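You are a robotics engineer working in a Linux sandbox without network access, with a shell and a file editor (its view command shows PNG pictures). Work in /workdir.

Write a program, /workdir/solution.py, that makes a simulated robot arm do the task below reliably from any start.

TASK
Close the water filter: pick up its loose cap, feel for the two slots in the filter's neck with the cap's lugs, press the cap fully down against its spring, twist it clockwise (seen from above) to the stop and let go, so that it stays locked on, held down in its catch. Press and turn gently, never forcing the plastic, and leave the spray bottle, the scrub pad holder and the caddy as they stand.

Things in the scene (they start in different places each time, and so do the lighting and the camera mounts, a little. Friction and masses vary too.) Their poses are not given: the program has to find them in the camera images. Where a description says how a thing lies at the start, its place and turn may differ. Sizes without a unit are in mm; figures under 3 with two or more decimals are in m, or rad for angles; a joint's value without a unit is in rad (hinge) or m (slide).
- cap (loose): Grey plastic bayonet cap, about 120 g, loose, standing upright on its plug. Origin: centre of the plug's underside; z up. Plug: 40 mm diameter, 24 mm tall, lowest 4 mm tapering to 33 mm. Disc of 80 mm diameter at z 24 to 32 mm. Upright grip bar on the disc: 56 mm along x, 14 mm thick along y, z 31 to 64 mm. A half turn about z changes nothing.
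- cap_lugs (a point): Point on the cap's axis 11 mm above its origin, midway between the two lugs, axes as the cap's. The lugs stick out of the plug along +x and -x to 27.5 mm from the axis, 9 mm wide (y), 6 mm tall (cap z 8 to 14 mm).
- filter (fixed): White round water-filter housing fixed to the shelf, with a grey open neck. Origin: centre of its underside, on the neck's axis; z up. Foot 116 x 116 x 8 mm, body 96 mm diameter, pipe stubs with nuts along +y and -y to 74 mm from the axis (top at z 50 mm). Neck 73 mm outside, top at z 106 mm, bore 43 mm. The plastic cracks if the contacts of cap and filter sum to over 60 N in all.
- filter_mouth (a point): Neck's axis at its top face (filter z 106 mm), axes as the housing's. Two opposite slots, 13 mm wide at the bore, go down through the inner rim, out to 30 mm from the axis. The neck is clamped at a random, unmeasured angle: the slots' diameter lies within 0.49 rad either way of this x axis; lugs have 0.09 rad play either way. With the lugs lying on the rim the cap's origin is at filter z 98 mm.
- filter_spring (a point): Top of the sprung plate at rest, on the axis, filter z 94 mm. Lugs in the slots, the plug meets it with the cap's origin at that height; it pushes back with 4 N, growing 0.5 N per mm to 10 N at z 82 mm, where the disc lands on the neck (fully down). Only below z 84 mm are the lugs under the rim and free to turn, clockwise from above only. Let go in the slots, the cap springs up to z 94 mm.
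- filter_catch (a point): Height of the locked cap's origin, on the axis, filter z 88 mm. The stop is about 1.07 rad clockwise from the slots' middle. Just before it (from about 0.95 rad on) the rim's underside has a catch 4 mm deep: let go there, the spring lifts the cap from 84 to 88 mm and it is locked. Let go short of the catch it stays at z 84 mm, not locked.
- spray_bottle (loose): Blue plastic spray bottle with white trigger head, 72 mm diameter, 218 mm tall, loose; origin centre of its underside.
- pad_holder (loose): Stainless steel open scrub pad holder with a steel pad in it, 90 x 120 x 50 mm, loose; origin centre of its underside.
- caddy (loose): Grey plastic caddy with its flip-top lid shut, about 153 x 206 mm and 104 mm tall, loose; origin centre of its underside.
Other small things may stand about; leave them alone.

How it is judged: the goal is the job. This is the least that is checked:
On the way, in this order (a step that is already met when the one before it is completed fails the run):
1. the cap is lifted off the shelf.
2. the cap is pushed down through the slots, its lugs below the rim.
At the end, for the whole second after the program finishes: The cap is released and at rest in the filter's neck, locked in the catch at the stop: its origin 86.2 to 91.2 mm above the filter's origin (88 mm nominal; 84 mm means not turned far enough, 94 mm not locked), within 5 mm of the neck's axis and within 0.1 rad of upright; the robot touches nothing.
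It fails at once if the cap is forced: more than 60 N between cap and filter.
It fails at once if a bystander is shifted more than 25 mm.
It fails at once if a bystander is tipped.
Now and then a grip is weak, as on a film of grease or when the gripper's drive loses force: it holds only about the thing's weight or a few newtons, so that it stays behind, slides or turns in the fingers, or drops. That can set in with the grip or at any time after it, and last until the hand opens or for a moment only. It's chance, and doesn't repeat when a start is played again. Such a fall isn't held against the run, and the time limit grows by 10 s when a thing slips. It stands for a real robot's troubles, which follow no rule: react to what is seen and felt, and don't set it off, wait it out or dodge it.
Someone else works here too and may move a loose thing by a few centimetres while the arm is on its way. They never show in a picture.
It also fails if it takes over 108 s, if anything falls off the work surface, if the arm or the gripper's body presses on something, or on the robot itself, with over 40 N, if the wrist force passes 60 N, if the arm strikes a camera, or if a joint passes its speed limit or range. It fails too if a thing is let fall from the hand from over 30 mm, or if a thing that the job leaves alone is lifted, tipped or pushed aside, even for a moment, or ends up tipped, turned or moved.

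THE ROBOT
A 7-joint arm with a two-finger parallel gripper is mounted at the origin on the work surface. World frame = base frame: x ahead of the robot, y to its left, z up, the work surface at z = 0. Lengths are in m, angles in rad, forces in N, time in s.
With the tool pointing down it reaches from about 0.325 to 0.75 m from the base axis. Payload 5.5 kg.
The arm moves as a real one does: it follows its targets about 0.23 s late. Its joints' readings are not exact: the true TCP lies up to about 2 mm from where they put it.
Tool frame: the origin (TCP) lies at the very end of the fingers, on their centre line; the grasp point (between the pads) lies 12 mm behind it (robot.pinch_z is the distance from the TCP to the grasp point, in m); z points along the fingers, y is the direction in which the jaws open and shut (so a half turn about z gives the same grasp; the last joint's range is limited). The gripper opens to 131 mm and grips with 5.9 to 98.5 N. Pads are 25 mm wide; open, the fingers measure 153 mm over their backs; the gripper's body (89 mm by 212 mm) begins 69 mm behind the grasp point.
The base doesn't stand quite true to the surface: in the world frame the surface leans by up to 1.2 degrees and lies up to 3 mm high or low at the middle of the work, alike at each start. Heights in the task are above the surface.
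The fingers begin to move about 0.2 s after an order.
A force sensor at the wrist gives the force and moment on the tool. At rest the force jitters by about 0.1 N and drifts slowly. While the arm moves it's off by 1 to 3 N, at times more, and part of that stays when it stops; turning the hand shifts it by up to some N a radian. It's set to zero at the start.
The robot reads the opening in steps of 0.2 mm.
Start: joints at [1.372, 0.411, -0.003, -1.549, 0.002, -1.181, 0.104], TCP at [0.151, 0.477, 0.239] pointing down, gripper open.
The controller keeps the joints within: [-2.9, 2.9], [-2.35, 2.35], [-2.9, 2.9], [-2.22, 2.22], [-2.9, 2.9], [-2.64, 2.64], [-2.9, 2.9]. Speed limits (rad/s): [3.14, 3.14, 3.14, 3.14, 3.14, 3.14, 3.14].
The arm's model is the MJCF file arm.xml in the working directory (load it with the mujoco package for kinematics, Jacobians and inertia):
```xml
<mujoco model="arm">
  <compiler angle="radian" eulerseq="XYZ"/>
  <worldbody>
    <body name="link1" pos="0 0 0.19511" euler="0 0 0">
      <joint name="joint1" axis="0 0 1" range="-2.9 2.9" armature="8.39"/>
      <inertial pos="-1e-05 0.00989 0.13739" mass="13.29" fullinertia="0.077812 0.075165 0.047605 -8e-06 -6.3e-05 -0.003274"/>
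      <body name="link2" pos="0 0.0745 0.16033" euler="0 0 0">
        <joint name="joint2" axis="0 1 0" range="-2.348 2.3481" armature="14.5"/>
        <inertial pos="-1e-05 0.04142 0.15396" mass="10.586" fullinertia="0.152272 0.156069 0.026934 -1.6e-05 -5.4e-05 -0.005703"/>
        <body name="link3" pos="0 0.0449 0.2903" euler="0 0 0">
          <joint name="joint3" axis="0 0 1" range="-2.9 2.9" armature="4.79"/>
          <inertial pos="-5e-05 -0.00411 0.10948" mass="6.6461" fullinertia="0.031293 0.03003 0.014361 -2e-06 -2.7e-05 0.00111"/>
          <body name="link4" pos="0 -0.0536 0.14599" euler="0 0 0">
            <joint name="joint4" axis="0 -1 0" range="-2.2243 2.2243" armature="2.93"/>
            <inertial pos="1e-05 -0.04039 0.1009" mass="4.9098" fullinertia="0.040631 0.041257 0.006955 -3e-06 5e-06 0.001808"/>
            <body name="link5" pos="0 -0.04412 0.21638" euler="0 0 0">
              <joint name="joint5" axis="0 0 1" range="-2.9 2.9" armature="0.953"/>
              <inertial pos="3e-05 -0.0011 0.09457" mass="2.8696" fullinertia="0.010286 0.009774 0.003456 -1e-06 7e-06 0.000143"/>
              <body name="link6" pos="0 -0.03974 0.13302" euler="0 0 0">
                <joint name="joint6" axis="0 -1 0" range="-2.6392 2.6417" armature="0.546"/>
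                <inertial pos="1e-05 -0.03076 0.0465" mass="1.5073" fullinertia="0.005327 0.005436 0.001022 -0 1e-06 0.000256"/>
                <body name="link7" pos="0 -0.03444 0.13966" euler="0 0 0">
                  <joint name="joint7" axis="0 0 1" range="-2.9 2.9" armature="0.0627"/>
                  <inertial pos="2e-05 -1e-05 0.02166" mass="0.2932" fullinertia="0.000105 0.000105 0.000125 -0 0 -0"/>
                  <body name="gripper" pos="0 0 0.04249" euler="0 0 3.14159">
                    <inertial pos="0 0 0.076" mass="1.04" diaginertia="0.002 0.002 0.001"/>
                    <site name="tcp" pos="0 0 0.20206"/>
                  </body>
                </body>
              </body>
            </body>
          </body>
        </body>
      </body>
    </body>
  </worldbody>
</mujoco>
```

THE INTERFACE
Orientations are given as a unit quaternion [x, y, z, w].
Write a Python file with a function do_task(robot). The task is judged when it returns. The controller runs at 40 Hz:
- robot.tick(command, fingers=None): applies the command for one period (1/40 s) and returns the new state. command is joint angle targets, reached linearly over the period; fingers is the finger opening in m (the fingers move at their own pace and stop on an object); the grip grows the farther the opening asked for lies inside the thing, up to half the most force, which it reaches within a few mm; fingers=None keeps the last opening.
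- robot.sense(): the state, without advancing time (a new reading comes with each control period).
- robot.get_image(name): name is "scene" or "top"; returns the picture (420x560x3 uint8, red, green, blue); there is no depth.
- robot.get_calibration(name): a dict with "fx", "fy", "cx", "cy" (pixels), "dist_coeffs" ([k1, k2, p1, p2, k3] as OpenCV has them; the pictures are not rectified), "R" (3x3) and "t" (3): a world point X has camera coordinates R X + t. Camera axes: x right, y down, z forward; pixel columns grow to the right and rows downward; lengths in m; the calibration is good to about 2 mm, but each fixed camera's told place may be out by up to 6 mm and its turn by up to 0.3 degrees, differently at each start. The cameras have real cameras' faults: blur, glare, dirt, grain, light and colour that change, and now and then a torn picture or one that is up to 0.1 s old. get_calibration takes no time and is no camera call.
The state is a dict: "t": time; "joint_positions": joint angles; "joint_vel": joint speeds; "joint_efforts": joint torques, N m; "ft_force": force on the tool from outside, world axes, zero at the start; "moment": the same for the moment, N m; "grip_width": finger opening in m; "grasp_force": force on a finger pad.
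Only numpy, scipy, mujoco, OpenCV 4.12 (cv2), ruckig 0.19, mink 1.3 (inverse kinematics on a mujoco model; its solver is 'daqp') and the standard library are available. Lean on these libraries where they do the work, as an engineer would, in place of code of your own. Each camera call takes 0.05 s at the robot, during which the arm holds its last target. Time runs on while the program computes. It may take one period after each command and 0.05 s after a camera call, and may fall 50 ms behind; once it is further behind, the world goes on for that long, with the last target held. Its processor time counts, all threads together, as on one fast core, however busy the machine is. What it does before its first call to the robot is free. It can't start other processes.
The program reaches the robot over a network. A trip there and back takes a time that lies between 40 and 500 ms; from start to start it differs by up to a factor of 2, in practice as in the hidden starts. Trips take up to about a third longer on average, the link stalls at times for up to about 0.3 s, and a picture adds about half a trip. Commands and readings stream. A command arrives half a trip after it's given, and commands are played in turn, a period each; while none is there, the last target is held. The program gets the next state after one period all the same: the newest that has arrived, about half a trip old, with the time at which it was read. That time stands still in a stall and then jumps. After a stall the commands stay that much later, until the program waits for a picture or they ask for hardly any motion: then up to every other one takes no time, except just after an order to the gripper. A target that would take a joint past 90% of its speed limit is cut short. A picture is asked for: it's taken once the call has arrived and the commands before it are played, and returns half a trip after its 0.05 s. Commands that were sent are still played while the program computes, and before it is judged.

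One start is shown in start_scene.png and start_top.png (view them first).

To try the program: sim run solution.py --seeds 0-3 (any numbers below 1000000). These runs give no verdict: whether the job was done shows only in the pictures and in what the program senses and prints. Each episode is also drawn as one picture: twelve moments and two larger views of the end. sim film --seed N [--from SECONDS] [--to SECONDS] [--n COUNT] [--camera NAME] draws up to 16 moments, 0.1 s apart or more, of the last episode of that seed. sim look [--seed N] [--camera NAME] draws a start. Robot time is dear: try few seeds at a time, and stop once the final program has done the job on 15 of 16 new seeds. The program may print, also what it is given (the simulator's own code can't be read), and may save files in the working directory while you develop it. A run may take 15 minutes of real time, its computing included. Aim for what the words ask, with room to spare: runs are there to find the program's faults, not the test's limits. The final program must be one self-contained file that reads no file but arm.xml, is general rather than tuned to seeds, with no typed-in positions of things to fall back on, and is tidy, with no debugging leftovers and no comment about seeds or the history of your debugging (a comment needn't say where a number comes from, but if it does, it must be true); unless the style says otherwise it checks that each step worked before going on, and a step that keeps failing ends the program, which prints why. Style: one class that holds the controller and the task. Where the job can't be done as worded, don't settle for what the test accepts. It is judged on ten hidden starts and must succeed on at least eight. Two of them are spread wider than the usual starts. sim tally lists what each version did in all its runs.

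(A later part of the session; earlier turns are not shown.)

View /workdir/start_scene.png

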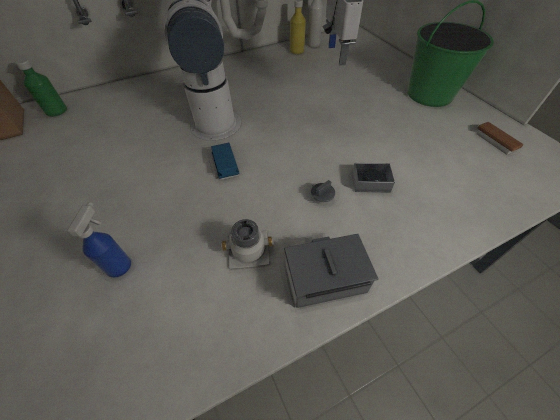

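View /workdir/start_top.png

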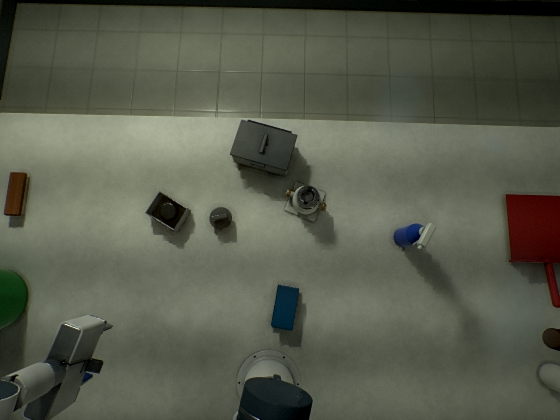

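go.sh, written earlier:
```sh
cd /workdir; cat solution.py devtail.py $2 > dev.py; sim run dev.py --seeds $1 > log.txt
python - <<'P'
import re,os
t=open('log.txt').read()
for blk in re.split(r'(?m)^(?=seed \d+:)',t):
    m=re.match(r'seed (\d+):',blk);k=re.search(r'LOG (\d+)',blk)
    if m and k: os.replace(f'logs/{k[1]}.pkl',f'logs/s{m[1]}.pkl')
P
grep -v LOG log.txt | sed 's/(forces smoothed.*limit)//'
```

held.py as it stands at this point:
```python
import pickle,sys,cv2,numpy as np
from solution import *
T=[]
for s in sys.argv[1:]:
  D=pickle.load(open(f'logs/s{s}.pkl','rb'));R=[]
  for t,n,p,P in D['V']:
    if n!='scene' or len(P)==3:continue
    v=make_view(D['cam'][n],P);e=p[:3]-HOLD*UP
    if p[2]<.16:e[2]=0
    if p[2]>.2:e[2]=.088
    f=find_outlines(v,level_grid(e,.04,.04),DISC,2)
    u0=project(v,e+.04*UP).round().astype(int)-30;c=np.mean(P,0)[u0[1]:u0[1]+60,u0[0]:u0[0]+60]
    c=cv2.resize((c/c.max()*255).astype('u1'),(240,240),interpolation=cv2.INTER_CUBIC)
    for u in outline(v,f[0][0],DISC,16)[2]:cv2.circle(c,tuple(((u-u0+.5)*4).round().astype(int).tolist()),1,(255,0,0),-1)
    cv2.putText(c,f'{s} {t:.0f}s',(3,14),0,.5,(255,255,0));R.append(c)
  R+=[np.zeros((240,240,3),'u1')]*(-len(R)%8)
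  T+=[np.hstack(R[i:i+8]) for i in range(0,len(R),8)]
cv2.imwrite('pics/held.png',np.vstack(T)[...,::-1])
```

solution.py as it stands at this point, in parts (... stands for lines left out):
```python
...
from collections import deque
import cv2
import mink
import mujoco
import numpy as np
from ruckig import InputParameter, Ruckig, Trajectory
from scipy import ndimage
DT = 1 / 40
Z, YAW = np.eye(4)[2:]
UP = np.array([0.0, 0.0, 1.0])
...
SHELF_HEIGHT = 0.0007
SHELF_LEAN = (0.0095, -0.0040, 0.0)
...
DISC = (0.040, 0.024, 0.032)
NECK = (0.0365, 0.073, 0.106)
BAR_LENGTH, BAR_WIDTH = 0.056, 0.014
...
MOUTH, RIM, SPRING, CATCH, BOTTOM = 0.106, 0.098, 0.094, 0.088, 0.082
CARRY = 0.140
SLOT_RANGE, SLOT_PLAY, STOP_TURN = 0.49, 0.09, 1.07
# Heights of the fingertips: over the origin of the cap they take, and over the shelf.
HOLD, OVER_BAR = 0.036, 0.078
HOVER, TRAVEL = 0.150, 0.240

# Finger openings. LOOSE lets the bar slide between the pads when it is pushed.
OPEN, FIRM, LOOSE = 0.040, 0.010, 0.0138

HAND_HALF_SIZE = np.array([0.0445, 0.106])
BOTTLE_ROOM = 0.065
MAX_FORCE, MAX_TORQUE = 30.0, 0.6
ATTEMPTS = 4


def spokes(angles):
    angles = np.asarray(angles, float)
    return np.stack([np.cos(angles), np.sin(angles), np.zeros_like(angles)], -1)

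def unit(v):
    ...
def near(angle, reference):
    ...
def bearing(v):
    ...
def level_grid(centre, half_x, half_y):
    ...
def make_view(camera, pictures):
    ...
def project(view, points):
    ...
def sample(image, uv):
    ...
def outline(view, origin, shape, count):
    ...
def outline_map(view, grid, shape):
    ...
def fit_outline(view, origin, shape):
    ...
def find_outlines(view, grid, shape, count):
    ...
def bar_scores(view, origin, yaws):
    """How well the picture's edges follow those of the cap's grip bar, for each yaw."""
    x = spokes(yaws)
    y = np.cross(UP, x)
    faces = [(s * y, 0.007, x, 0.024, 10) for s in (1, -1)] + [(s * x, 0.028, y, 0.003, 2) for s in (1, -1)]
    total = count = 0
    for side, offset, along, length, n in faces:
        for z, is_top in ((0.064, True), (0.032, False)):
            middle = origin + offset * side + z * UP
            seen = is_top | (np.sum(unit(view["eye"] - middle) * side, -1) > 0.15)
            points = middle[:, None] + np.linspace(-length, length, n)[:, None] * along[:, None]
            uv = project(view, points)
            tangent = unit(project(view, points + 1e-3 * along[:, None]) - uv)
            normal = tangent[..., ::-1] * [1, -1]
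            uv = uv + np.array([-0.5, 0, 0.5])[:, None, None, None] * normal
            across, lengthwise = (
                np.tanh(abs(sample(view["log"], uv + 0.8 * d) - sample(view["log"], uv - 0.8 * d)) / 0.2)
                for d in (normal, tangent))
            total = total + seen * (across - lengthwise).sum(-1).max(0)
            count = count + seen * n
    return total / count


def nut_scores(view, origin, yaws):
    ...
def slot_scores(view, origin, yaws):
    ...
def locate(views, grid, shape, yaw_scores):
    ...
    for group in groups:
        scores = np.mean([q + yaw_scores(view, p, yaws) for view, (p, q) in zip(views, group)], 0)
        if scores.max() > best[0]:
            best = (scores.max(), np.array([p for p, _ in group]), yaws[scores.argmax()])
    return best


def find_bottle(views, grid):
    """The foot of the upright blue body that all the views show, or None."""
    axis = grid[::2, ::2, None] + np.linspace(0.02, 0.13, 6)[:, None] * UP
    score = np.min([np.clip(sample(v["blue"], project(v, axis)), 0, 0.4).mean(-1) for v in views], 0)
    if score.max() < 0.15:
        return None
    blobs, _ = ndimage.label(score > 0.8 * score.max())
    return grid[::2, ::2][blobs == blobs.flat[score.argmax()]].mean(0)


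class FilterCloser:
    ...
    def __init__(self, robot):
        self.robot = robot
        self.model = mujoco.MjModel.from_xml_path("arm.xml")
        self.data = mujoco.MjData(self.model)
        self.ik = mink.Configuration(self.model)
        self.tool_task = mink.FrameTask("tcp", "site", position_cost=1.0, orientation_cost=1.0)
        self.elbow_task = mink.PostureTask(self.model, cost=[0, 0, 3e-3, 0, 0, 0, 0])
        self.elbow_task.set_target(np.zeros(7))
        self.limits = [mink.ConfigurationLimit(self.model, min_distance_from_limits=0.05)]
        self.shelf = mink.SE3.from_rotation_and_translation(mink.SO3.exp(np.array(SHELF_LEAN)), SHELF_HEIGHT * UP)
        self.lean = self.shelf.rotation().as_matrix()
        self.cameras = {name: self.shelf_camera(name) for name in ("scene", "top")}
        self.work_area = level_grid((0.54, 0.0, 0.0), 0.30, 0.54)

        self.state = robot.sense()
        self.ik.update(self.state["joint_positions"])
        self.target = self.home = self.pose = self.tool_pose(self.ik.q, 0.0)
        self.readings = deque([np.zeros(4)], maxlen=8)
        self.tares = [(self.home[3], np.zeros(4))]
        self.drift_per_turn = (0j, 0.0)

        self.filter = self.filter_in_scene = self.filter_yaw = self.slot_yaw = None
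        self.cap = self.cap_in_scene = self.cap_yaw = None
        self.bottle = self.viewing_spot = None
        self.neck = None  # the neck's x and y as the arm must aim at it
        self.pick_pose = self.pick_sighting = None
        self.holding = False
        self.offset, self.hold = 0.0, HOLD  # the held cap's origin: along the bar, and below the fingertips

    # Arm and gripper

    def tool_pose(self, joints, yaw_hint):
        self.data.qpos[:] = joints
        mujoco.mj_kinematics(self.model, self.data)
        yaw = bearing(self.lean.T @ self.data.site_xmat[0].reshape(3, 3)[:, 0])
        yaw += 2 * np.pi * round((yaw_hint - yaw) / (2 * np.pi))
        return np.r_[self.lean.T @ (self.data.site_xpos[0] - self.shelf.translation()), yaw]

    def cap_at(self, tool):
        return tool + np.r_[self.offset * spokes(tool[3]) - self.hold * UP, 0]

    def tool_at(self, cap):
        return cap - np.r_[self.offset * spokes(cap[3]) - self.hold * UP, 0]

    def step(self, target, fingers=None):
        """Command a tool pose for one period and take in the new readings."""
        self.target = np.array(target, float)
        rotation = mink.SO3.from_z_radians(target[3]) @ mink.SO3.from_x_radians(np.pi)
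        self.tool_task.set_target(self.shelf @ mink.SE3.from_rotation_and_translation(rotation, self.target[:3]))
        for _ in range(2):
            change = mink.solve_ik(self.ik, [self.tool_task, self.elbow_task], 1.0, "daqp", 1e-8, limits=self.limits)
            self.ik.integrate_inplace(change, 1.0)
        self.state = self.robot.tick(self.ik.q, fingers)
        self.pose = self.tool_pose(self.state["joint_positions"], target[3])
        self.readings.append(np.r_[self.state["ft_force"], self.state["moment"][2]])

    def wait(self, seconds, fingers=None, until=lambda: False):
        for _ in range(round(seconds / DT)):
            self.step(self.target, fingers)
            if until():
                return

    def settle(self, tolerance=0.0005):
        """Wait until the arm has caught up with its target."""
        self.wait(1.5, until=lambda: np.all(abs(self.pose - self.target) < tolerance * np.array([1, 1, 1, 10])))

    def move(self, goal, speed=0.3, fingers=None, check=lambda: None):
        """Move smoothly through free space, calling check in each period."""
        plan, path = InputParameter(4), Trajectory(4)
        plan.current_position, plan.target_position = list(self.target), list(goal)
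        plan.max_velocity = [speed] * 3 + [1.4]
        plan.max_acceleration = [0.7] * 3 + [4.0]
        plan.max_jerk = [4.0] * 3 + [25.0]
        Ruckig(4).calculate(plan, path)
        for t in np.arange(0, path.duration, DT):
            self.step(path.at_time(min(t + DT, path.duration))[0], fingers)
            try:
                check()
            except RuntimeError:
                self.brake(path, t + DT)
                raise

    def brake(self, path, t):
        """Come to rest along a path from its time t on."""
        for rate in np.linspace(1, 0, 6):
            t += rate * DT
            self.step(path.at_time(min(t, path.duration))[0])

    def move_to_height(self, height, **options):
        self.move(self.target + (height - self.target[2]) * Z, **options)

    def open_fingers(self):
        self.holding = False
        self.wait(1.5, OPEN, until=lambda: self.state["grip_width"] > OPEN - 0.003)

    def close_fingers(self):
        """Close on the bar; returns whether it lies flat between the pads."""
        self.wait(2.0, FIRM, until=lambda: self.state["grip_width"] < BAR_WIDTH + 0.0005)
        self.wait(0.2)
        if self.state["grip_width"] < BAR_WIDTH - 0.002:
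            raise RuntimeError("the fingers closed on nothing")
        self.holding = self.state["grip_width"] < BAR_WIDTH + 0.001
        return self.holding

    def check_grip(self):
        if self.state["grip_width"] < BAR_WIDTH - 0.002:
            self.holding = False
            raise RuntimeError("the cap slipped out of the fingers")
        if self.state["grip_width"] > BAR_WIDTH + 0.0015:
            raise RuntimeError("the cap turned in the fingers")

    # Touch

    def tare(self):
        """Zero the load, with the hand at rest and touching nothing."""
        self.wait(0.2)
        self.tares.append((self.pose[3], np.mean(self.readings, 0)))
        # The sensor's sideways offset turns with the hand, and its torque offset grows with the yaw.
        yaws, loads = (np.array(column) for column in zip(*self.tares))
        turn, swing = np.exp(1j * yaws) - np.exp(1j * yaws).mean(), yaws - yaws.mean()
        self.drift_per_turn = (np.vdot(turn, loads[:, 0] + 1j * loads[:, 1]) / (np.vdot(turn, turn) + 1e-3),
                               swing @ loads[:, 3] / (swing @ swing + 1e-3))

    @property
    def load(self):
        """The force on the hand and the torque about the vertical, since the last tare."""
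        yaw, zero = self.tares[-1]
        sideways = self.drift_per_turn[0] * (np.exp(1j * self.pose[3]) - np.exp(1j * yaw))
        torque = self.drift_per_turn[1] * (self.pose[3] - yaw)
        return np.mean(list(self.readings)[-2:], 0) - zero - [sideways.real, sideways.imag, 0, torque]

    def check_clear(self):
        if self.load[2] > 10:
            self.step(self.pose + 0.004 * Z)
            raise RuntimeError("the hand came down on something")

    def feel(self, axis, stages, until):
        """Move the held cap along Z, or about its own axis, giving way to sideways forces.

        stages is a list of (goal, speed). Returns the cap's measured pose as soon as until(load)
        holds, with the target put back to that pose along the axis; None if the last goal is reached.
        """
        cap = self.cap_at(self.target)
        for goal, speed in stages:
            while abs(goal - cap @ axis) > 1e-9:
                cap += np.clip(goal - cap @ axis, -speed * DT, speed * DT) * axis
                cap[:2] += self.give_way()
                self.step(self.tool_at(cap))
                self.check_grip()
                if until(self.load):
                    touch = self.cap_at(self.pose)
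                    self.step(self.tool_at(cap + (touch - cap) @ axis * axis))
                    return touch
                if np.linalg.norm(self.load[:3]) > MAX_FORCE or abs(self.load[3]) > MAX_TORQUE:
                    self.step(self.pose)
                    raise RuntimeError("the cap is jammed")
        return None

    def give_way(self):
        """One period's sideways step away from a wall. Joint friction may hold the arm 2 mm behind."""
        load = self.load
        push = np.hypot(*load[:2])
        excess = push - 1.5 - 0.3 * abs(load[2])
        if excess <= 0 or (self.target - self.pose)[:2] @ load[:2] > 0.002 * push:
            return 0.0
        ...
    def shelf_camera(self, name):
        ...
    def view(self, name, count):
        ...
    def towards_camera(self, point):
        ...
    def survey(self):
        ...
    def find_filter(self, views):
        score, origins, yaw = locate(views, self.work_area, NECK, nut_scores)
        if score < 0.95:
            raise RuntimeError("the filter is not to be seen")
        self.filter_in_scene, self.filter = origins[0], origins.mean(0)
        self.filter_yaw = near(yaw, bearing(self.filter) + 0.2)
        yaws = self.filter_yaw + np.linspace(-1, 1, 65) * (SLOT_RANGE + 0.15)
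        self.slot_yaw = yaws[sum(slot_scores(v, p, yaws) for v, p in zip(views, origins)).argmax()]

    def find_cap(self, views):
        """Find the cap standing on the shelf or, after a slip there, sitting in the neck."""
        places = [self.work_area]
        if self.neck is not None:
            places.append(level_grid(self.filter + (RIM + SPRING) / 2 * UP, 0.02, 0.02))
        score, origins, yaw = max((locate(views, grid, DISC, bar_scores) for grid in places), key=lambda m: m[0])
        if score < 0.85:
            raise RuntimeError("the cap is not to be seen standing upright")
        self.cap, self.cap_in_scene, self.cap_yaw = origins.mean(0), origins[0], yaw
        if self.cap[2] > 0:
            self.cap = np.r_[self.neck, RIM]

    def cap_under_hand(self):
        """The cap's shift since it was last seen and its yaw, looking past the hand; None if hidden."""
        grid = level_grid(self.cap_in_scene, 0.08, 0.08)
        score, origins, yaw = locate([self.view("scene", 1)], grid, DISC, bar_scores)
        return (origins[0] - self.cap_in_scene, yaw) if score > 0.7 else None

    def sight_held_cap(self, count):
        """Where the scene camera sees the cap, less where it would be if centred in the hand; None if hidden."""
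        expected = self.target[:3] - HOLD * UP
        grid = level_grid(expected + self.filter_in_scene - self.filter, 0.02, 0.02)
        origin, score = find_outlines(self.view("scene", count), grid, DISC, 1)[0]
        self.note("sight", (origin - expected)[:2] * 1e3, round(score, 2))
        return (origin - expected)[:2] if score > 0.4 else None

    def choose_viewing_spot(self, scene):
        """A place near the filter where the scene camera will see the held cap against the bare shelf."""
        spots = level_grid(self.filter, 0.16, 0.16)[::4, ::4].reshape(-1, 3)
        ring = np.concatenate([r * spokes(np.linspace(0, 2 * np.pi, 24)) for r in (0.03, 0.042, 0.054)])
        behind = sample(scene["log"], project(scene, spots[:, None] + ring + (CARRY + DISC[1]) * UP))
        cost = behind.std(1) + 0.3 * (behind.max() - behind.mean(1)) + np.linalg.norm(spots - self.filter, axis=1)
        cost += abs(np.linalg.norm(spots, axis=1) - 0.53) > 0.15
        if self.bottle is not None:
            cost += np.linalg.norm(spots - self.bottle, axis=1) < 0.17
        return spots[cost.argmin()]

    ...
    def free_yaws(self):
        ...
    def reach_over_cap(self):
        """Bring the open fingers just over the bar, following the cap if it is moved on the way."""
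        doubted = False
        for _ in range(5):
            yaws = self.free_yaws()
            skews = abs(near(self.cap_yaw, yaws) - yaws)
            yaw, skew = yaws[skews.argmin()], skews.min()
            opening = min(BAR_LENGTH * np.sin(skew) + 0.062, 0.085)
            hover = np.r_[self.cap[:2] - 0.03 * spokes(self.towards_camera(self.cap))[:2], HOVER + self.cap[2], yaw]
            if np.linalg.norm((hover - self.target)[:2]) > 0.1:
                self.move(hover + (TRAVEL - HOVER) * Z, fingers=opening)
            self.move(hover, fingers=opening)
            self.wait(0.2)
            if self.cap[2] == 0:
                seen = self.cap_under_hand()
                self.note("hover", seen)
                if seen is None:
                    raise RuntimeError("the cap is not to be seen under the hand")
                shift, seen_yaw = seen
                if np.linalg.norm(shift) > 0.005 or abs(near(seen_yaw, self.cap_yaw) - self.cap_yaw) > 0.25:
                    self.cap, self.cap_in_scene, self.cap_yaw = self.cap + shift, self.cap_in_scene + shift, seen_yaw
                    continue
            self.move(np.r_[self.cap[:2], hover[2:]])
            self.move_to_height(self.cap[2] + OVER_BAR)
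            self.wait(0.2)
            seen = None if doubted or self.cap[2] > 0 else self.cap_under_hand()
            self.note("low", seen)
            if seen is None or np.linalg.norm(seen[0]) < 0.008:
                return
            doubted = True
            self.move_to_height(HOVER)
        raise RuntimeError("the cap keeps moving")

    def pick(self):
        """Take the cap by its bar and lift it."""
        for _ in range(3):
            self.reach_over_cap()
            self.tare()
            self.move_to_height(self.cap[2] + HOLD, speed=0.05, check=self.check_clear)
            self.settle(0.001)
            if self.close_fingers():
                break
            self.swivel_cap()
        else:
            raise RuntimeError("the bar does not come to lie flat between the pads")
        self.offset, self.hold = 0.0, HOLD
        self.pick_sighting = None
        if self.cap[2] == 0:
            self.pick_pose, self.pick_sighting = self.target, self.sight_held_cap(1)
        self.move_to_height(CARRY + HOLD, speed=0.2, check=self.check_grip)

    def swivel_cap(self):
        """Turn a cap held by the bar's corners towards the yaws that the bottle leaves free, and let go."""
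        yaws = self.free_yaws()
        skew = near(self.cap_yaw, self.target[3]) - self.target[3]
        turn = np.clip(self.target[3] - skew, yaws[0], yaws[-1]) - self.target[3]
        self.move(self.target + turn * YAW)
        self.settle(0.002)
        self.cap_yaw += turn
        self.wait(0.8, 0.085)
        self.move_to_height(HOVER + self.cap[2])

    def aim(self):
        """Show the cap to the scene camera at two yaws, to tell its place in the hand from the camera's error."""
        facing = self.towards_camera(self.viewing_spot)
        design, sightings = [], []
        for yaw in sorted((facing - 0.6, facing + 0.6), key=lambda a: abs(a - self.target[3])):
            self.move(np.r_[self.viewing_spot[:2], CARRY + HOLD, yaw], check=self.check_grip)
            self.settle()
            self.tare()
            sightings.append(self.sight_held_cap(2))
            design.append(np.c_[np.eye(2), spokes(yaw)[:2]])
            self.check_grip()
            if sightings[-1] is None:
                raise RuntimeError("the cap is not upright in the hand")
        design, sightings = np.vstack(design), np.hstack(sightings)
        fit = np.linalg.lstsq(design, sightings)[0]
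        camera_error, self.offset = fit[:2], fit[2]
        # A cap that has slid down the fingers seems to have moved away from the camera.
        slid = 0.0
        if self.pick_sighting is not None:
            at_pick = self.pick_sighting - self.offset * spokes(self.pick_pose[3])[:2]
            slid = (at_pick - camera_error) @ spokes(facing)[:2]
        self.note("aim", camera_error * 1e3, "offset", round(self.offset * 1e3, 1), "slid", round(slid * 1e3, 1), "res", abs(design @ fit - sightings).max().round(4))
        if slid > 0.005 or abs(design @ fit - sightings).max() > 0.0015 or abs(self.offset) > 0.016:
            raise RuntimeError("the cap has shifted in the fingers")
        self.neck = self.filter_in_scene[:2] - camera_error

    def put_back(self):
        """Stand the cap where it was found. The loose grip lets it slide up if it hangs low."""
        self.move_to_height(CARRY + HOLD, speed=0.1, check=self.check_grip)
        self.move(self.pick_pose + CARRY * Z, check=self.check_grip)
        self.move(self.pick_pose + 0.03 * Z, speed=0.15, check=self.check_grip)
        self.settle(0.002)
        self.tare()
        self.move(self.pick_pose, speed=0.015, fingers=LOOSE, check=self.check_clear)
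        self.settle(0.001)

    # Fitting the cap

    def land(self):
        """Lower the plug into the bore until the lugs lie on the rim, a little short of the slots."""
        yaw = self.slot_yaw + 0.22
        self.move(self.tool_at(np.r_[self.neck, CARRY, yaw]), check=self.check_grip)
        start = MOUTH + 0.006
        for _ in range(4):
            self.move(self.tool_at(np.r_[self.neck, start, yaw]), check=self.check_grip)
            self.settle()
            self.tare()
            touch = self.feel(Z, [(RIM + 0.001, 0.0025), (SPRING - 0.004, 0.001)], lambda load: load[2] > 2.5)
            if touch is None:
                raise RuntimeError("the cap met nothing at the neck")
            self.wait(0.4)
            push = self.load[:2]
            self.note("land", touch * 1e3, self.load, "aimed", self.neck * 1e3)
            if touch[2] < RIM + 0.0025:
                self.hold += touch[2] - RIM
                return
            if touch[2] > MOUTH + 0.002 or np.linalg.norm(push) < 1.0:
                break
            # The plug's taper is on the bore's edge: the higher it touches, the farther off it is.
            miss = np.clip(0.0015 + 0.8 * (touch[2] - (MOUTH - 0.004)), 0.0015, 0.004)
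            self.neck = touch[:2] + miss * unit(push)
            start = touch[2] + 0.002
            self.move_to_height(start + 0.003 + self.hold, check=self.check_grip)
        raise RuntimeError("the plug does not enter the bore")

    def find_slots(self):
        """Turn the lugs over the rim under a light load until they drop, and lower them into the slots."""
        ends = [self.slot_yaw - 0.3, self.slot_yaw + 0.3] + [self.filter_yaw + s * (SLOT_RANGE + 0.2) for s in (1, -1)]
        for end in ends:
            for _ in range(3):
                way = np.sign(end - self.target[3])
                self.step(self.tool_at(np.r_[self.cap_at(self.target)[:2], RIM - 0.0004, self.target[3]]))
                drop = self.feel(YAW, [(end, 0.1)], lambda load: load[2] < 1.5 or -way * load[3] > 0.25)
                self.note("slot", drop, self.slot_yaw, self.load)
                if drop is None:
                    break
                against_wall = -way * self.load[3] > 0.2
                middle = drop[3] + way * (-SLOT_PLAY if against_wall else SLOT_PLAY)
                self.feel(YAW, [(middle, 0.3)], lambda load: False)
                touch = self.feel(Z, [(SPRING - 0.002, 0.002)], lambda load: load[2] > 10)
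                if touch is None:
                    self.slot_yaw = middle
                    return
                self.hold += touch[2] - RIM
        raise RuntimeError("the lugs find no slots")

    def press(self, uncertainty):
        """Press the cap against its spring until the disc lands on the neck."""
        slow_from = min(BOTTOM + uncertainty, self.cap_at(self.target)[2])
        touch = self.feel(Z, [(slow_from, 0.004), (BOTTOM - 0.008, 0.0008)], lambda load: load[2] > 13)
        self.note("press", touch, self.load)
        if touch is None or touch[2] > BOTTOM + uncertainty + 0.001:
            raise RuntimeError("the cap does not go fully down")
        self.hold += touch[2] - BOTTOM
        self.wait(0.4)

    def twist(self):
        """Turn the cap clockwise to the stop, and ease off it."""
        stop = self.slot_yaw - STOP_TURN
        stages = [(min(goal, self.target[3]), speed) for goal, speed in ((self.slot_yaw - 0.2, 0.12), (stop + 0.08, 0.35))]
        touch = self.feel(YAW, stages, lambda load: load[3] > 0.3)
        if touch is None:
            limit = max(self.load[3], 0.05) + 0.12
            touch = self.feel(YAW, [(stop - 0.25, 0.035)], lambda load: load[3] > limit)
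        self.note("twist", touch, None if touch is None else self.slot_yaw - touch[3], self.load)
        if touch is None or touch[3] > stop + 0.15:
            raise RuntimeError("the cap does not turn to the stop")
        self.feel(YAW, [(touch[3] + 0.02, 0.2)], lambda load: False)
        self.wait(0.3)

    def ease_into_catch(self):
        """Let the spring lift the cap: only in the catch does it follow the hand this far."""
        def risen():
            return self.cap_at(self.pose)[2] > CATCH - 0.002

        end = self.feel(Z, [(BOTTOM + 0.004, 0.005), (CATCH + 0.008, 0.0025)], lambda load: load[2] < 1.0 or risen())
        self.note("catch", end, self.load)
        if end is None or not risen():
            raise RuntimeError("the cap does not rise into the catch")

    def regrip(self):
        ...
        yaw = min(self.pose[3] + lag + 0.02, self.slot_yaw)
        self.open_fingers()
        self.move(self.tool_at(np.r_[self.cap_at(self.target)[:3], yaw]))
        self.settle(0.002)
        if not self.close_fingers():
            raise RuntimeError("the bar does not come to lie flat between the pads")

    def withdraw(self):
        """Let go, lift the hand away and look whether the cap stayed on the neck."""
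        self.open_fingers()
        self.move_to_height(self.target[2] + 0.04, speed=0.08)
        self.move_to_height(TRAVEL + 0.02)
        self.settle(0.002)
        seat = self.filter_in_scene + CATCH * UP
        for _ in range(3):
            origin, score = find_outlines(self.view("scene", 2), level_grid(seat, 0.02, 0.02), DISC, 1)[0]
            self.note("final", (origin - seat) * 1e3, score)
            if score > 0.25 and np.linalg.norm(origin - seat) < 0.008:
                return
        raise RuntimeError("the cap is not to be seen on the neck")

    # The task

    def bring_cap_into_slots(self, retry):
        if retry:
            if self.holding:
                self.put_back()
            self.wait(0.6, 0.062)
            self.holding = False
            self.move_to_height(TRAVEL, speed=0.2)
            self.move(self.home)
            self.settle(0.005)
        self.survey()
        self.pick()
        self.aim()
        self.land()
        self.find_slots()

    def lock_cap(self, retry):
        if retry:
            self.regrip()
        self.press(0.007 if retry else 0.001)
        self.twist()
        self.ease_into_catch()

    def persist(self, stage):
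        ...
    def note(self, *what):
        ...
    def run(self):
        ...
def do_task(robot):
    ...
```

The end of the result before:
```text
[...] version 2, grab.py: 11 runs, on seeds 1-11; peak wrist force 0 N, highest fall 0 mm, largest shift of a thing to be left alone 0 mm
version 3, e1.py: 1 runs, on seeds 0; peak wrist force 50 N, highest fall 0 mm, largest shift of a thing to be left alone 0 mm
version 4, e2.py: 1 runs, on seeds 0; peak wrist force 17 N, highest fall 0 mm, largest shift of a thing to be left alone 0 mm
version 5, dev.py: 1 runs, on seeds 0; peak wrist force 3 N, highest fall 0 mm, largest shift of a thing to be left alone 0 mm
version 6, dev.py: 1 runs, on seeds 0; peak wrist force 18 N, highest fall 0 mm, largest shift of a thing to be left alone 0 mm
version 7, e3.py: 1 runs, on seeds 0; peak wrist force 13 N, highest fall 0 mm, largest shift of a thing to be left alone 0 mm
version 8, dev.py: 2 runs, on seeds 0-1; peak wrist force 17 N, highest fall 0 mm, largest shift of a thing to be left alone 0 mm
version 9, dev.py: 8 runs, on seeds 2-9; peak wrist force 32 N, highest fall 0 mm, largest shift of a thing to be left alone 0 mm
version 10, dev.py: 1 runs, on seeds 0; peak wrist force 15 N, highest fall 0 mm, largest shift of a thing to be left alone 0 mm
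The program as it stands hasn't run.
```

```bash
cd /workdir; python - <<'E'
s=open('solution.py').read()
def rep(a,b):
    global s
    assert s.count(a)==1,a
    s=s.replace(a,b)
def between(a,b,new):
    global s
    i=s.index(a);j=s.index(b,i);s=s[:i]+new+s[j:]
rep("    return total / count\n","    return 1.5 * total / count\n")
rep('''def find_bottle(''','''def cap_score(view, origin, yaw):
    """The score that locate would give a cap within a few mm of a known pose."""
    grid = level_grid(origin, 0.02, 0.02)
    scores, places = outline_map(view, grid, DISC)[7:10, 7:10], grid[7:10, 7:10]
    yaws = yaw + np.linspace(-0.1, 0.1, 5)
    return max(q + bar_scores(view, p, yaws).max() for q, p in zip(scores.ravel(), places.reshape(-1, 3)))


def find_bottle(''')
rep("if score < 0.85:","if score < 1.0:")
rep("self.pick_pose = self.pick_sighting = None","self.pick_pose = None")
rep('''    def check_grip(self):
        if self.state["grip_width"] < BAR_WIDTH - 0.002:
            self.holding = False
            raise RuntimeError("the cap slipped out of the fingers")
        if self.state["grip_width"] > BAR_WIDTH + 0.0015:
            raise RuntimeError("the cap turned in the fingers")
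''','''    def check_held(self):
        if self.state["grip_width"] < BAR_WIDTH - 0.002:
            self.holding = False
            raise RuntimeError("the cap slipped out of the fingers")

    def check_square(self):
        self.check_held()
        if self.state["grip_width"] > BAR_WIDTH + 0.0015:
            raise RuntimeError("the cap turned in the fingers")

    def check_grip(self):
        self.check_square()
        if self.state["grasp_force"] < FIRM_FORCE:
            raise RuntimeError("the grip went weak")
''')
rep("MAX_FORCE, MAX_TORQUE = 30.0, 0.6","FIRM_FORCE, MAX_FORCE, MAX_TORQUE = 25.0, 30.0, 0.6")
rep('''    def check_clear(self):
        if self.load[2] > 10:
''','''    def check_clear(self, limit=7.0):
        if self.load[2] > limit:
''')
rep("def feel(self, axis, stages, until):","def feel(self, axis, stages, check, until=lambda load: False):")
rep('''                self.check_grip()
                if until''','''                check()
                if until''')
rep('''        stages is a list of (goal, speed). Returns the cap's measured pose as soon as until(load)
        holds, with the target put back to that pose along the axis; None if the last goal is reached.
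''','''        stages is a list of (goal, speed); check is called in each period. As soon as until(load) holds,
        the target is put back to the cap's measured pose along the axis and that pose is returned.
        Returns None if the last goal is reached first.
''')
between("    def cap_under_hand","    def sight_held_cap",'''    def cap_moved(self):
        """Look past the hand: the cap's shift and new yaw if it is clearly not where it was, else None."""
        view = self.view("scene", 1)
        score, origins, yaw = locate([view], level_grid(self.cap_in_scene, 0.08, 0.08), DISC, bar_scores)
        stay = cap_score(view, self.cap_in_scene, self.cap_yaw)
        self.note("look", round(score, 2), round(stay, 2), (origins[0] - self.cap_in_scene) * 1e3, yaw - self.cap_yaw)
        if score < max(0.75, stay + 0.2):
            return None
        return origins[0] - self.cap_in_scene, yaw

''')
between("    def sight_held_cap","    def choose_viewing",'''    def sight_held_cap(self):
        """Where the scene camera sees the cap, less where it would be if centred in the hand."""
        expected = self.target[:3] - HOLD * UP
        grid = level_grid(expected + self.filter_in_scene - self.filter, 0.02, 0.02)
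        origin, score = find_outlines(self.view("scene", 2), grid, DISC, 1)[0]
        self.note("sight", (origin - expected)[:2] * 1e3, round(score, 2))
        if score < 0.35:
            raise RuntimeError("the cap is not to be seen upright in the hand")
        return (origin - expected)[:2]

''')
between("            if self.cap[2] == 0:\n                seen","    def pick(",'''            on_shelf = self.cap[2] == 0
            moved = on_shelf and self.cap_moved()
            if moved:
                shift, self.cap_yaw = moved
                self.cap, self.cap_in_scene = self.cap + shift, self.cap_in_scene + shift
                continue
            self.move(np.r_[self.cap[:2], hover[2:]])
            self.move_to_height(self.cap[2] + OVER_BAR)
            self.wait(0.2)
            if doubted or not on_shelf or not self.cap_moved():
                return
            # The fingers hide part of the cap from here, so measure the change from higher up.
            doubted = True
            self.move_to_height(HOVER)
        raise RuntimeError("the cap keeps moving")

''')
rep('"""Take the cap by its bar and lift it."""','"""Take the cap by its bar."""')
between("        self.offset, self.hold = 0.0, HOLD\n        self.pick_sighting","    def swivel_cap",'''        if self.cap[2] == 0:
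            self.pick_pose = self.target

''')
between('''        facing = self.towards_camera(self.viewing_spot)''',"    def withdraw",'''        self.offset, self.hold = 0.0, HOLD
        self.move_to_height(CARRY + HOLD, speed=0.2, check=self.check_grip)
        facing = self.towards_camera(self.viewing_spot)
        design, sightings = [], []
        for yaw in sorted((facing - 0.6, facing + 0.6), key=lambda a: abs(a - self.target[3])):
            self.move(np.r_[self.viewing_spot[:2], CARRY + HOLD, yaw], check=self.check_grip)
            self.settle(check=self.check_grip)
            self.tare()
            self.check_grip()
            sightings.append(self.sight_held_cap())
            design.append(np.c_[np.eye(2), spokes(yaw)[:2]])
        design, sightings = np.vstack(design), np.hstack(sightings)
        fit = np.linalg.lstsq(design, sightings)[0]
        camera_error, self.offset = fit[:2], fit[2]
        self.note("aim", camera_error * 1e3, "prior", (self.filter_in_scene - self.filter)[:2] * 1e3, "offset", round(self.offset * 1e3, 1), "res", abs(design @ fit - sightings).max().round(4))
        if abs(design @ fit - sightings).max() > 0.0025 or abs(self.offset) > 0.018:
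            raise RuntimeError("the cap has shifted in the fingers")
        self.neck = self.filter_in_scene[:2] - camera_error

    def put_back(self):
        """Stand the cap where it was picked and let go. A loose grip lets it slide up if it hangs low."""
        if np.linalg.norm((self.target - self.pick_pose)[:2]) > 0.003:
            self.move_to_height(CARRY + HOLD, speed=0.1, check=self.check_held)
            self.move(self.pick_pose + CARRY * Z, check=self.check_held)
        self.move(self.pick_pose + 0.028 * Z, speed=0.15, check=self.check_held)
        self.settle(0.002, check=self.check_held)
        self.wait(0.1, LOOSE if self.state["grasp_force"] > FIRM_FORCE else None)
        self.move(self.pick_pose, speed=0.02)
        self.settle(0.001)
        self.open_fingers()

    # Fitting the cap

    def land(self):
        """Lower the plug into the bore until the lugs lie on the rim, a little short of the slots."""
        yaw = self.slot_yaw + 0.22
        self.move(self.tool_at(np.r_[self.neck, CARRY, yaw]), check=self.check_grip)
        self.settle(0.002, check=self.check_grip)
        # Should the cap hang lower than believed, the loose grip gives way before anything is forced.
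        self.move_to_height(MOUTH + 0.004 + self.hold, speed=0.04, fingers=LOOSE, check=self.check_clear)
        self.settle(check=self.check_clear)
        self.check_clear(3.0)
        self.wait(0.1, FIRM)
        for _ in range(4):
            self.tare()
            touch = self.feel(Z, [(RIM + 0.001, 0.0025), (SPRING - 0.004, 0.001)], self.check_square,
                              lambda load: load[2] > 2.5)
            if touch is None:
                raise RuntimeError("the cap met nothing at the neck")
            self.wait(0.4)
            # Even on a flat face, the arm's own give drags the cap outwards a little.
            push = self.load[:2] + 0.2 * self.load[2] * unit(self.neck)
            on_flat = np.linalg.norm(push) < max(2.0, 0.35 * self.load[2])
            self.note("land", touch * 1e3, self.load, "aimed", self.neck * 1e3, on_flat)
            if on_flat and touch[2] < MOUTH - 0.002:
                self.hold += touch[2] - RIM
                return
            if on_flat:
                break
            # The plug's taper is on the bore's edge: the higher it touches, the farther off it is.
            miss = np.clip(0.0015 + 0.8 * (touch[2] - (MOUTH - 0.004)), 0.0015, 0.0035)
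            self.neck = touch[:2] + miss * unit(push)
            for xy in (touch[:2], self.neck):
                self.move(self.tool_at(np.r_[xy, touch[2] + 0.003, yaw]), check=self.check_square)
                self.settle(0.001)
        raise RuntimeError("the plug does not enter the bore")

    def find_slots(self):
        """Turn the lugs over the rim under a light load until they drop, and lower them into the slots."""
        ends = [self.slot_yaw - 0.3, self.slot_yaw + 0.3] + [self.filter_yaw + s * (SLOT_RANGE + 0.2) for s in (1, -1)]
        for end in ends:
            for _ in range(3):
                way = np.sign(end - self.target[3])
                self.step(self.target + (RIM - 0.0004 + self.hold - self.target[2]) * Z)
                drop = self.feel(YAW, [(end, 0.1)], self.check_square,
                                 lambda load: load[2] < 1.5 or -way * load[3] > 0.25)
                self.note("slot", drop, self.slot_yaw, self.load)
                if drop is None:
                    break
                at_far_wall = -way * self.load[3] > 0.2
                middle = drop[3] + way * (-SLOT_PLAY if at_far_wall else SLOT_PLAY)
                self.feel(YAW, [(middle, 0.3)], self.check_held)
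                touch = self.feel(Z, [(SPRING - 0.002, 0.002)], self.check_held, lambda load: load[2] > 10)
                if touch is None:
                    self.slot_yaw = middle
                    return
                self.hold += touch[2] - RIM
        raise RuntimeError("the lugs find no slots")

    def press(self, uncertainty):
        """Press the cap against its spring until the disc lands on the neck, then take the load off the disc."""
        slow_from = min(BOTTOM + uncertainty, self.cap_at(self.target)[2])
        touch = self.feel(Z, [(slow_from, 0.004), (BOTTOM - 0.012, 0.001)], self.check_grip, lambda load: load[2] > 13)
        self.note("press", touch, self.load)
        if touch is None or touch[2] > BOTTOM + uncertainty + 0.001:
            raise RuntimeError("the cap does not go fully down")
        self.hold += touch[2] - BOTTOM
        # The target has to cross some mm of joint friction before the arm follows it back up.
        lifted = self.feel(Z, [(BOTTOM + 0.0025, 0.01), (BOTTOM + 0.009, 0.0012)], self.check_grip,
                           lambda load: self.cap_at(self.pose)[2] > BOTTOM + 0.00015)
        self.note("eased", lifted, self.load)
        if lifted is None:
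            raise RuntimeError("the cap is stuck at the bottom")

    def twist(self):
        """Turn the cap clockwise to the stop, and ease off it."""
        stop = self.slot_yaw - STOP_TURN
        stages = [(min(goal, self.target[3]), speed)
                  for goal, speed in ((self.slot_yaw - 0.2, 0.12), (stop + 0.08, 0.35), (stop - 0.25, 0.035))]
        touch = self.feel(YAW, stages, self.check_grip, lambda load: load[3] > 0.17)
        self.note("twist", touch, None if touch is None else self.slot_yaw - touch[3], self.load)
        if touch is None or touch[3] > stop + 0.13:
            raise RuntimeError("the cap does not turn to the stop")
        self.feel(YAW, [(touch[3] + 0.02, 0.2)], self.check_grip)

    def ease_into_catch(self):
        """Let the spring lift the cap: only in the catch does it follow the hand this far."""
        def risen():
            return self.cap_at(self.pose)[2] > CATCH - 0.002

        end = self.feel(Z, [(BOTTOM + 0.004, 0.005), (CATCH + 0.008, 0.0025)], self.check_grip,
                        lambda load: load[2] < 1.0 or risen())
        self.note("catch", end, self.load)
        if end is None or not risen() or self.load[2] < 1.0:
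            raise RuntimeError("the cap does not rise into the catch")

    def regrip(self):
        """Take a fresh grip on the cap where it sits in the neck."""
        self.wait(0.4)
        lag = np.arcsin(np.clip((self.state["grip_width"] - BAR_WIDTH) / PAD_WIDTH, 0, 1))
        yaw = min(self.pose[3] + lag + 0.02, self.slot_yaw)
        self.open_fingers()
        self.move(self.tool_at(np.r_[self.neck, self.cap_at(self.pose)[2], yaw]))
        self.settle(0.001)
        if not self.close_fingers():
            raise RuntimeError("the bar does not come to lie flat between the pads")

''')
rep("HAND_HALF_SIZE =","PAD_WIDTH = 0.025\nHAND_HALF_SIZE =")
between("        seat = self.filter_in_scene","    def lock_cap",'''        seat = self.filter_in_scene + CATCH * UP
        for _ in range(3):
            score = cap_score(self.view("scene", 2), seat, self.target[3])
            self.note("final", score)
            if score > 0.55:
                return
        raise RuntimeError("the cap is not to be seen on the neck")

    # The task

    def bring_cap_into_slots(self, retry):
        if self.holding:
            self.put_back()
            self.close_fingers()
        if not self.holding:
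            if retry:
                self.wait(0.4, 0.062)
                self.move_to_height(TRAVEL, speed=0.2)
                self.move(self.home)
                self.settle(0.005)
            self.survey()
            self.pick()
        self.aim()
        self.land()
        self.find_slots()
        self.neck = self.cap_at(self.pose)[:2]

''')
rep('''    def settle(self, tolerance=0.0005):
        """Wait until the arm has caught up with its target."""
        self.wait(1.5, until=lambda: np.all(abs(self.pose - self.target) < tolerance * np.array([1, 1, 1, 10])))
''','''    def settle(self, tolerance=0.0005, check=lambda: None):
        """Wait until the arm has caught up with its target, calling check in each period."""
        for _ in range(round(1.5 / DT)):
            self.step(self.target)
            check()
            if np.all(abs(self.pose - self.target) < tolerance * np.array([1, 1, 1, 10])):
                return
''')
rep('''            self.step(self.pose + 0.004 * Z)
''','')
rep("ATTEMPTS = 4","ATTEMPTS = 5")
rep('''        """Show the cap to the scene camera at two yaws, to tell its place in the hand from the camera's error."""''','''        """Lift the cap and show it to the scene camera at two yaws, to tell the camera's error from the grip's."""''')
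open('solution.py','w').write(s)
E
python - <<'E'
import pickle
from solution import *
for s in(1,2,3,4,7,8,9):
  D=pickle.load(open(f'logs/s{s}.pkl','rb'));seat=D['A']['filter_in_scene']+CATCH*UP;t,n,p,P=D['V'][-1]
  print(s,round(cap_score(make_view(D['cam'][n],P),seat,p[3]),2),'empty',round(cap_score(make_view(D['cam'][n],D['V'][0][3]),seat,p[3]),2))
E
bash go.sh 5-6;bash go.sh 9-14
```

```text
1 1.0 empty 0.1
2 1.2 empty 0.27
3 0.96 empty 0.15
4 1.21 empty 0.33
7 1.03 empty 0.16
8 1.05 empty 0.21
9 1.02 empty 0.29
seed 5: ran (65.53 s, 0.53 s of it while the program computed)
  peaks : {'wrist_N': 17.68, 'joint_speed': 0.44}
  printed:
    6.0 look 1.15 1.08 [ 0.2403 -0.1799  0.    ] 0.0
    8.0 look 0.93 0.94 [-0.189   0.0939  0.    ] 0.04363323129985819
    11.1 s: the grip went weak
    19.1 sight [-1.3318 -2.2529] 0.71
    21.9 sight [-0.5785 -2.2086] 0.72
    21.9 aim [-1.1735 -2.143 ] prior [ 2.5348 -2.4459] offset 0.3 res 0.0003
    32.1 land [518.3684  22.8847  97.6772 418.3372] [-2.291   2.2529  6.7318 -0.0029] aimed [518.3899  22.5549] False
    37.2 land [517.8778  23.8589  97.6821 417.8696] [-1.314  -0.6093  6.8867  0.0015] aimed [517.8003  24.2729] True
    38.9 slot [0.5175 0.0246 0.0973 0.3204] 0.19820061220085022 [-0.1549 -0.9294 -0.1364  0.0135]
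    46.2 press [0.518  0.0243 0.0821 0.2307] [-2.0588  1.5884 13.5558  0.0277]
    49.2 eased [0.5158 0.0237 0.0822 0.2306] [ 2.0678 -0.1821  9.8928  0.0126]
    56.9 twist [ 0.5174  0.0235  0.0823 -0.864 ] 1.0943841988709015 [-2.0988 -1.5836 10.2751  0.1936]
    60.5 catch [ 0.5164  0.0239  0.086  -0.846 ] [3.3701 1.5627 6.7093 0.0859]
    63.5 final 1.203244246435656
    The cap is locked on.
seed 6: ran (54.36 s, 0.48 s of it while the program computed)
  peaks : {'wrist_N': 19.41, 'joint_speed': 0.44}
  printed:
    6.0 look 1.2 1.24 [-0.0982  0.2825  0.    ] -0.0872664625997166
    8.0 look 0.96 0.98 [ -8.5713 -22.6733   0.    ] -0.5672320068981571
    14.2 sight [ 1.7298 -0.2574] 0.69
    17.0 sight [1.7969 1.39  ] 0.71
    17.0 aim [0.7067 0.9862] prior [3.3654 1.2517] offset 1.4 res 0.0003
    27.4 land [ 512.49    -70.0536   97.8349 -330.596 ] [-3.2131 -0.4569  6.7679  0.0117] aimed [512.5588 -69.88  ] True
    29.3 slot [ 0.5123 -0.07    0.0972 -0.4772] -0.5508996938995747 [-1.8962 -1.8527 -0.0083 -0.0004]
    36.7 press [ 0.5119 -0.0705  0.082  -0.5677] [-2.7617  1.1849 13.4997  0.0178]
    39.6 eased [ 0.5102 -0.0704  0.0822 -0.5676] [ 1.5103  0.0837  9.3704 -0.0048]
    45.8 twist [ 0.5103 -0.0712  0.082  -1.6114] 1.0441945704580593 [-4.8332  1.4276 18.8094  0.1932]
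    49.3 catch [ 0.5099 -0.071   0.086  -1.5932] [ 2.3116 -0.4109  7.061  -0.0693]
    52.3 final 1.0639476412378635
    The cap is locked on.
seed 5 drawn, picture: /workdir/pics/film_30_5.png
seed 6 drawn, picture: /workdir/pics/film_30_6.png
2 run
seed 9: ran (65.14 s, 0.59 s of it while the program computed)
  peaks : {'wrist_N': 26.94, 'joint_speed': 0.45}; upsets: ['cap was moved 22 mm at 5.8 s']
  printed:
    6.0 look 1.25 0.47 [-18.7698 -10.6457   0.    ] 0.0
    7.0 look 1.28 1.26 [0.1324 0.0122 0.    ] 0.0
    9.0 look 0.95 0.89 [-0.2229 -0.2626  0.    ] 2.181661564992912
    16.4 sight [-7.0541  1.9785] 0.61
    19.1 sight [-4.63    6.6444] 0.58
    19.1 aim [-2.5464  2.3478] prior [-3.7022 -0.5812] offset -4.6 res 0.0001
    30.0 land [447.7022 160.5381  97.9376 469.0189] [-1.8456 -0.0812  7.2126  0.0137] aimed [447.7221 160.4886] True
    31.6 slot [0.4474 0.1608 0.0973 0.3566] 0.24906585039886595 [ 0.1055 -0.3527 -0.0912  0.0058]
    38.8 press [0.4479 0.1603 0.082  0.2663] [-1.8669 -0.4352 13.2949  0.0387]
    41.4 eased [0.447  0.1599 0.0822 0.2664] [ 3.6584  1.2743  8.8027 -0.0071]
    45.5 twist [ 0.4489  0.1608  0.0819 -0.5965] 0.8630980538756472 [-0.8338 -0.1541 25.16    0.1761]
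    45.5 s: the cap does not turn to the stop
    53.6 press [ 0.4484  0.1606  0.0787 -0.6461] [-1.5826  1.1796 13.4131 -0.0133]
    54.3 eased [ 0.4469  0.1597  0.0822 -0.646 ] [3.7279 1.4483 8.1769 0.0092]
    58.3 twist [ 0.4478  0.1606  0.083  -0.8341] 1.1006737788841248 [4.3863 3.2949 7.0575 0.194 ]
    60.2 catch [ 0.4477  0.1606  0.0861 -0.8164] [2.3599 1.8211 6.2204 0.0477]
    63.2 final 1.014957714985687
    The cap is locked on.
seed 10: ran (62.77 s, 0.59 s of it while the program computed)
  peaks : {'wrist_N': 14.29, 'joint_speed': 0.47}
  printed:
    4.8 look 1.42 1.41 [-0.1892  0.0445  0.    ] 0.0
    6.9 look 1.28 1.27 [-1.1795 -0.3379  0.    ] 0.0
    13.5 sight [1.6353 6.1008] 0.78
    16.0 sight [2.1222 7.1345] 0.77
    16.0 aim [2.6632 6.5343] prior [3.9536 0.9706] offset -1.0 res 0.0002
    25.9 land [ 619.5297 -256.996    98.2311  227.971 ] [-0.3934  0.4627  2.8351  0.0093] aimed [ 619.4245 -257.0169] True
    27.3 slot [ 0.6196 -0.2567  0.0976  0.1431] 0.007300918301276549 [-0.417   0.3993  1.3994  0.0139]
    30.4 s: the grip went weak
    45.3 press [ 0.6195 -0.2575  0.0788  0.052 ] [-3.8723  2.8871 13.2195  0.0181]
    46.5 eased [ 0.6193 -0.2575  0.0822  0.052 ] [ 1.7124  0.3456  9.227  -0.0034]
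    54.8 twist [ 0.6186 -0.2574  0.0821 -1.0665] 1.1195423829550755 [-6.2948 -0.4797 10.9025  0.1806]
    58.3 catch [ 0.618  -0.2565  0.0861 -1.0485] [ 0.8049 -1.7052  7.4236 -0.0343]
    60.9 final 0.9557366447146833
    The cap is locked on.
seed 11: ran (54.25 s, 0.53 s of it while the program computed)
  peaks : {'wrist_N': 21.27, 'joint_speed': 0.49}
  printed:
    6.2 look 1.31 1.38 [-0.0919 -0.4373  0.    ] 0.04363323129985819
    8.2 look 1.13 1.13 [-0.1091 -0.4708  0.    ] 0.08726646259971638
    15.5 sight [-4.1109 -1.7306] 0.71
    18.3 sight [-3.877  -4.5982] 0.72
    18.3 aim [-1.8947 -3.0719] prior [ 3.9341 -2.5235] offset -2.5 res 0.0001
    28.9 land [ 396.4241 -159.1461   97.8039 -243.5642] [-1.4281  1.0619  8.1963  0.0015] aimed [ 396.4335 -159.0402] True
    30.5 slot [ 0.3964 -0.1587  0.0973 -0.3543] -0.46359877559829893 [-0.0663 -0.1264  0.0431 -0.0126]
    37.7 press [ 0.3965 -0.1594  0.082  -0.4448] [-1.7648  1.9346 13.6285  0.0215]
    39.9 eased [ 0.3946 -0.1589  0.0822 -0.4448] [ 1.3699 -0.4923  9.7515 -0.0161]
    46.1 twist [ 0.3967 -0.1593  0.082  -1.49  ] 1.045652675384098 [-2.1933  0.7156 20.0977  0.1753]
    49.3 catch [ 0.3945 -0.1584  0.086  -1.4715] [ 1.8526 -0.7418  7.9133 -0.0209]
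    52.2 final 1.0362289152272328
    The cap is locked on.
seed 12: ran (69.83 s, 0.53 s of it while the program computed)
  peaks : {'wrist_N': 29.63, 'joint_speed': 0.44}
  printed:
    5.9 look 1.38 1.36 [ 0.5739 -0.5296  0.    ] 0.0
    7.8 look 1.15 1.21 [-1.1316  0.1826  0.    ] -0.043633231299858244
    14.6 sight [ 5.6009 -3.6247] 0.67
    17.2 sight [ 4.9598 -0.338 ] 0.69
    17.2 aim [ 6.7239 -2.9465] prior [ 5.5126 -3.6746] offset -2.1 res 0.001
    27.7 land [572.2634 167.9005  98.0484 150.7055] [-0.4233 -0.1169  4.7982  0.0092] aimed [572.148  168.2127] True
    29.4 slot [0.5716 0.1685 0.0971 0.0309] -0.06906585039886592 [-0.2598  0.2854  0.2683  0.0205]
    41.0 press [ 0.5723  0.1683  0.0777 -0.0589] [-1.9915  1.0935 13.4632  0.0235]
    44.0 eased [ 0.5712  0.1679  0.0822 -0.0588] [ 3.6213  1.9104  8.9424 -0.004 ]
    48.1 twist [ 0.5731  0.1689  0.0819 -0.9183] 0.8591403792025003 [-0.1395  0.9028 23.1279  0.1684]
    48.1 s: the cap does not turn to the stop
    51.8 press [ 0.5729  0.1679  0.0819 -1.0035] [-6.121  -2.5423 29.4477  0.0583]
    51.9 s: the cap is jammed
    55.4 press [ 0.5729  0.1673  0.082  -0.9867] [-5.8321 -3.0472 28.8584  0.0481]
    58.4 eased [ 0.5723  0.1674  0.0822 -0.9865] [ 6.1121 -0.2029  8.7975  0.0117]
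    61.5 twist [ 0.5734  0.1682  0.0821 -1.1339] 1.0747902986450042 [ 1.7401  0.3363 11.9789  0.1836]
    65.2 catch [ 0.573   0.1682  0.086  -1.116 ] [4.2556 0.594  6.6439 0.073 ]
    67.9 final 0.9129395465843522
    The cap is locked on.
seed 13: ran (53.37 s, 0.53 s of it while the program computed)
  peaks : {'wrist_N': 15.4, 'joint_speed': 0.44}; upsets: ['cap was moved 32 mm at 4.0 s']
  printed:
    5.3 look 1.41 0.22 [-17.2556 -26.9643   0.    ] 0.0
    6.3 look 1.34 1.39 [0.0534 0.0069 0.    ] 0.0
    8.2 look 1.29 1.37 [-0.0509  0.066   0.    ] 0.0
    15.2 sight [ 4.8258 -0.9572] 0.66
    17.8 sight [ 4.1681 -2.5209] 0.68
    17.8 aim [ 5.532  -2.3909] prior [-1.3751 -2.3705] offset -1.5 res 0.0001
    27.5 land [402.2195 207.9042  98.1034 414.4923] [-0.4608 -2.1457  6.0008 -0.0023] aimed [402.068 208.209] True
    29.8 slot [0.402  0.208  0.0973 0.2295] 0.19456738090099224 [ 1.3076 -1.8973  0.7394 -0.0141]
    36.9 press [0.4025 0.2076 0.082  0.1397] [-1.8754 -1.0465 13.6663  0.0143]
    39.3 eased [0.4015 0.207  0.0822 0.1399] [ 3.8921  1.3022  8.4181 -0.0221]
    45.5 twist [ 0.4028  0.2079  0.082  -0.9038] 1.0433088246161524 [-0.4498 -0.601  13.7418  0.1818]
    48.6 catch [ 0.4022  0.2078  0.086  -0.8826] [4.0089 1.7367 6.6157 0.0589]
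    51.5 final 1.0350292937376555
    The cap is locked on.
seed 14: ran (56.89 s, 0.5 s of it while the program computed)
  peaks : {'wrist_N': 16.03, 'joint_speed': 0.43}
  printed:
    6.5 look 1.25 1.3 [-0.8026  0.1201  0.    ] 0.0
    8.4 look 1.13 1.16 [-1.1323  0.1941  0.    ] -0.08726646259971638
    16.1 sight [-1.4354  0.0583] 0.73
    19.0 sight [0.4365 3.2687] 0.69
    19.0 aim [-2.5514  3.383 ] prior [ 2.3542 -0.8473] offset 3.2 res 0.0002
    29.7 land [640.1831 219.6833  97.9342 660.2075] [-1.5157 -0.2145  5.4493  0.0227] aimed [640.1312 219.7174] True
    30.6 slot [0.6403 0.2196 0.0976 0.6114] 0.439965544298441 [-0.0617 -0.0771  1.1798 -0.004 ]
    38.3 press [0.6403 0.22   0.0821 0.5217] [-1.6041  0.5531 13.1991  0.0112]
    41.0 eased [0.639  0.2192 0.0822 0.5216] [ 2.2776  0.729   9.4677 -0.0133]
    48.1 twist [ 0.6399  0.2186  0.082  -0.5583] 1.0797029534765874 [ 0.1436  0.3732 15.5433  0.1705]
    52.1 catch [ 0.639   0.2188  0.086  -0.5415] [3.211  2.3038 5.9794 0.0778]
    54.8 final 0.8189903302557049
    The cap is locked on.
seed 9 drawn, picture: /workdir/pics/film_36_9.png
seed 10 drawn, picture: /workdir/pics/film_36_10.png
seed 11 drawn, picture: /workdir/pics/film_36_11.png
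seed 12 drawn, picture: /workdir/pics/film_36_12.png
seed 13 drawn, picture: /workdir/pics/film_36_13.png
seed 14 drawn, picture: /workdir/pics/film_36_14.png
6 run
```

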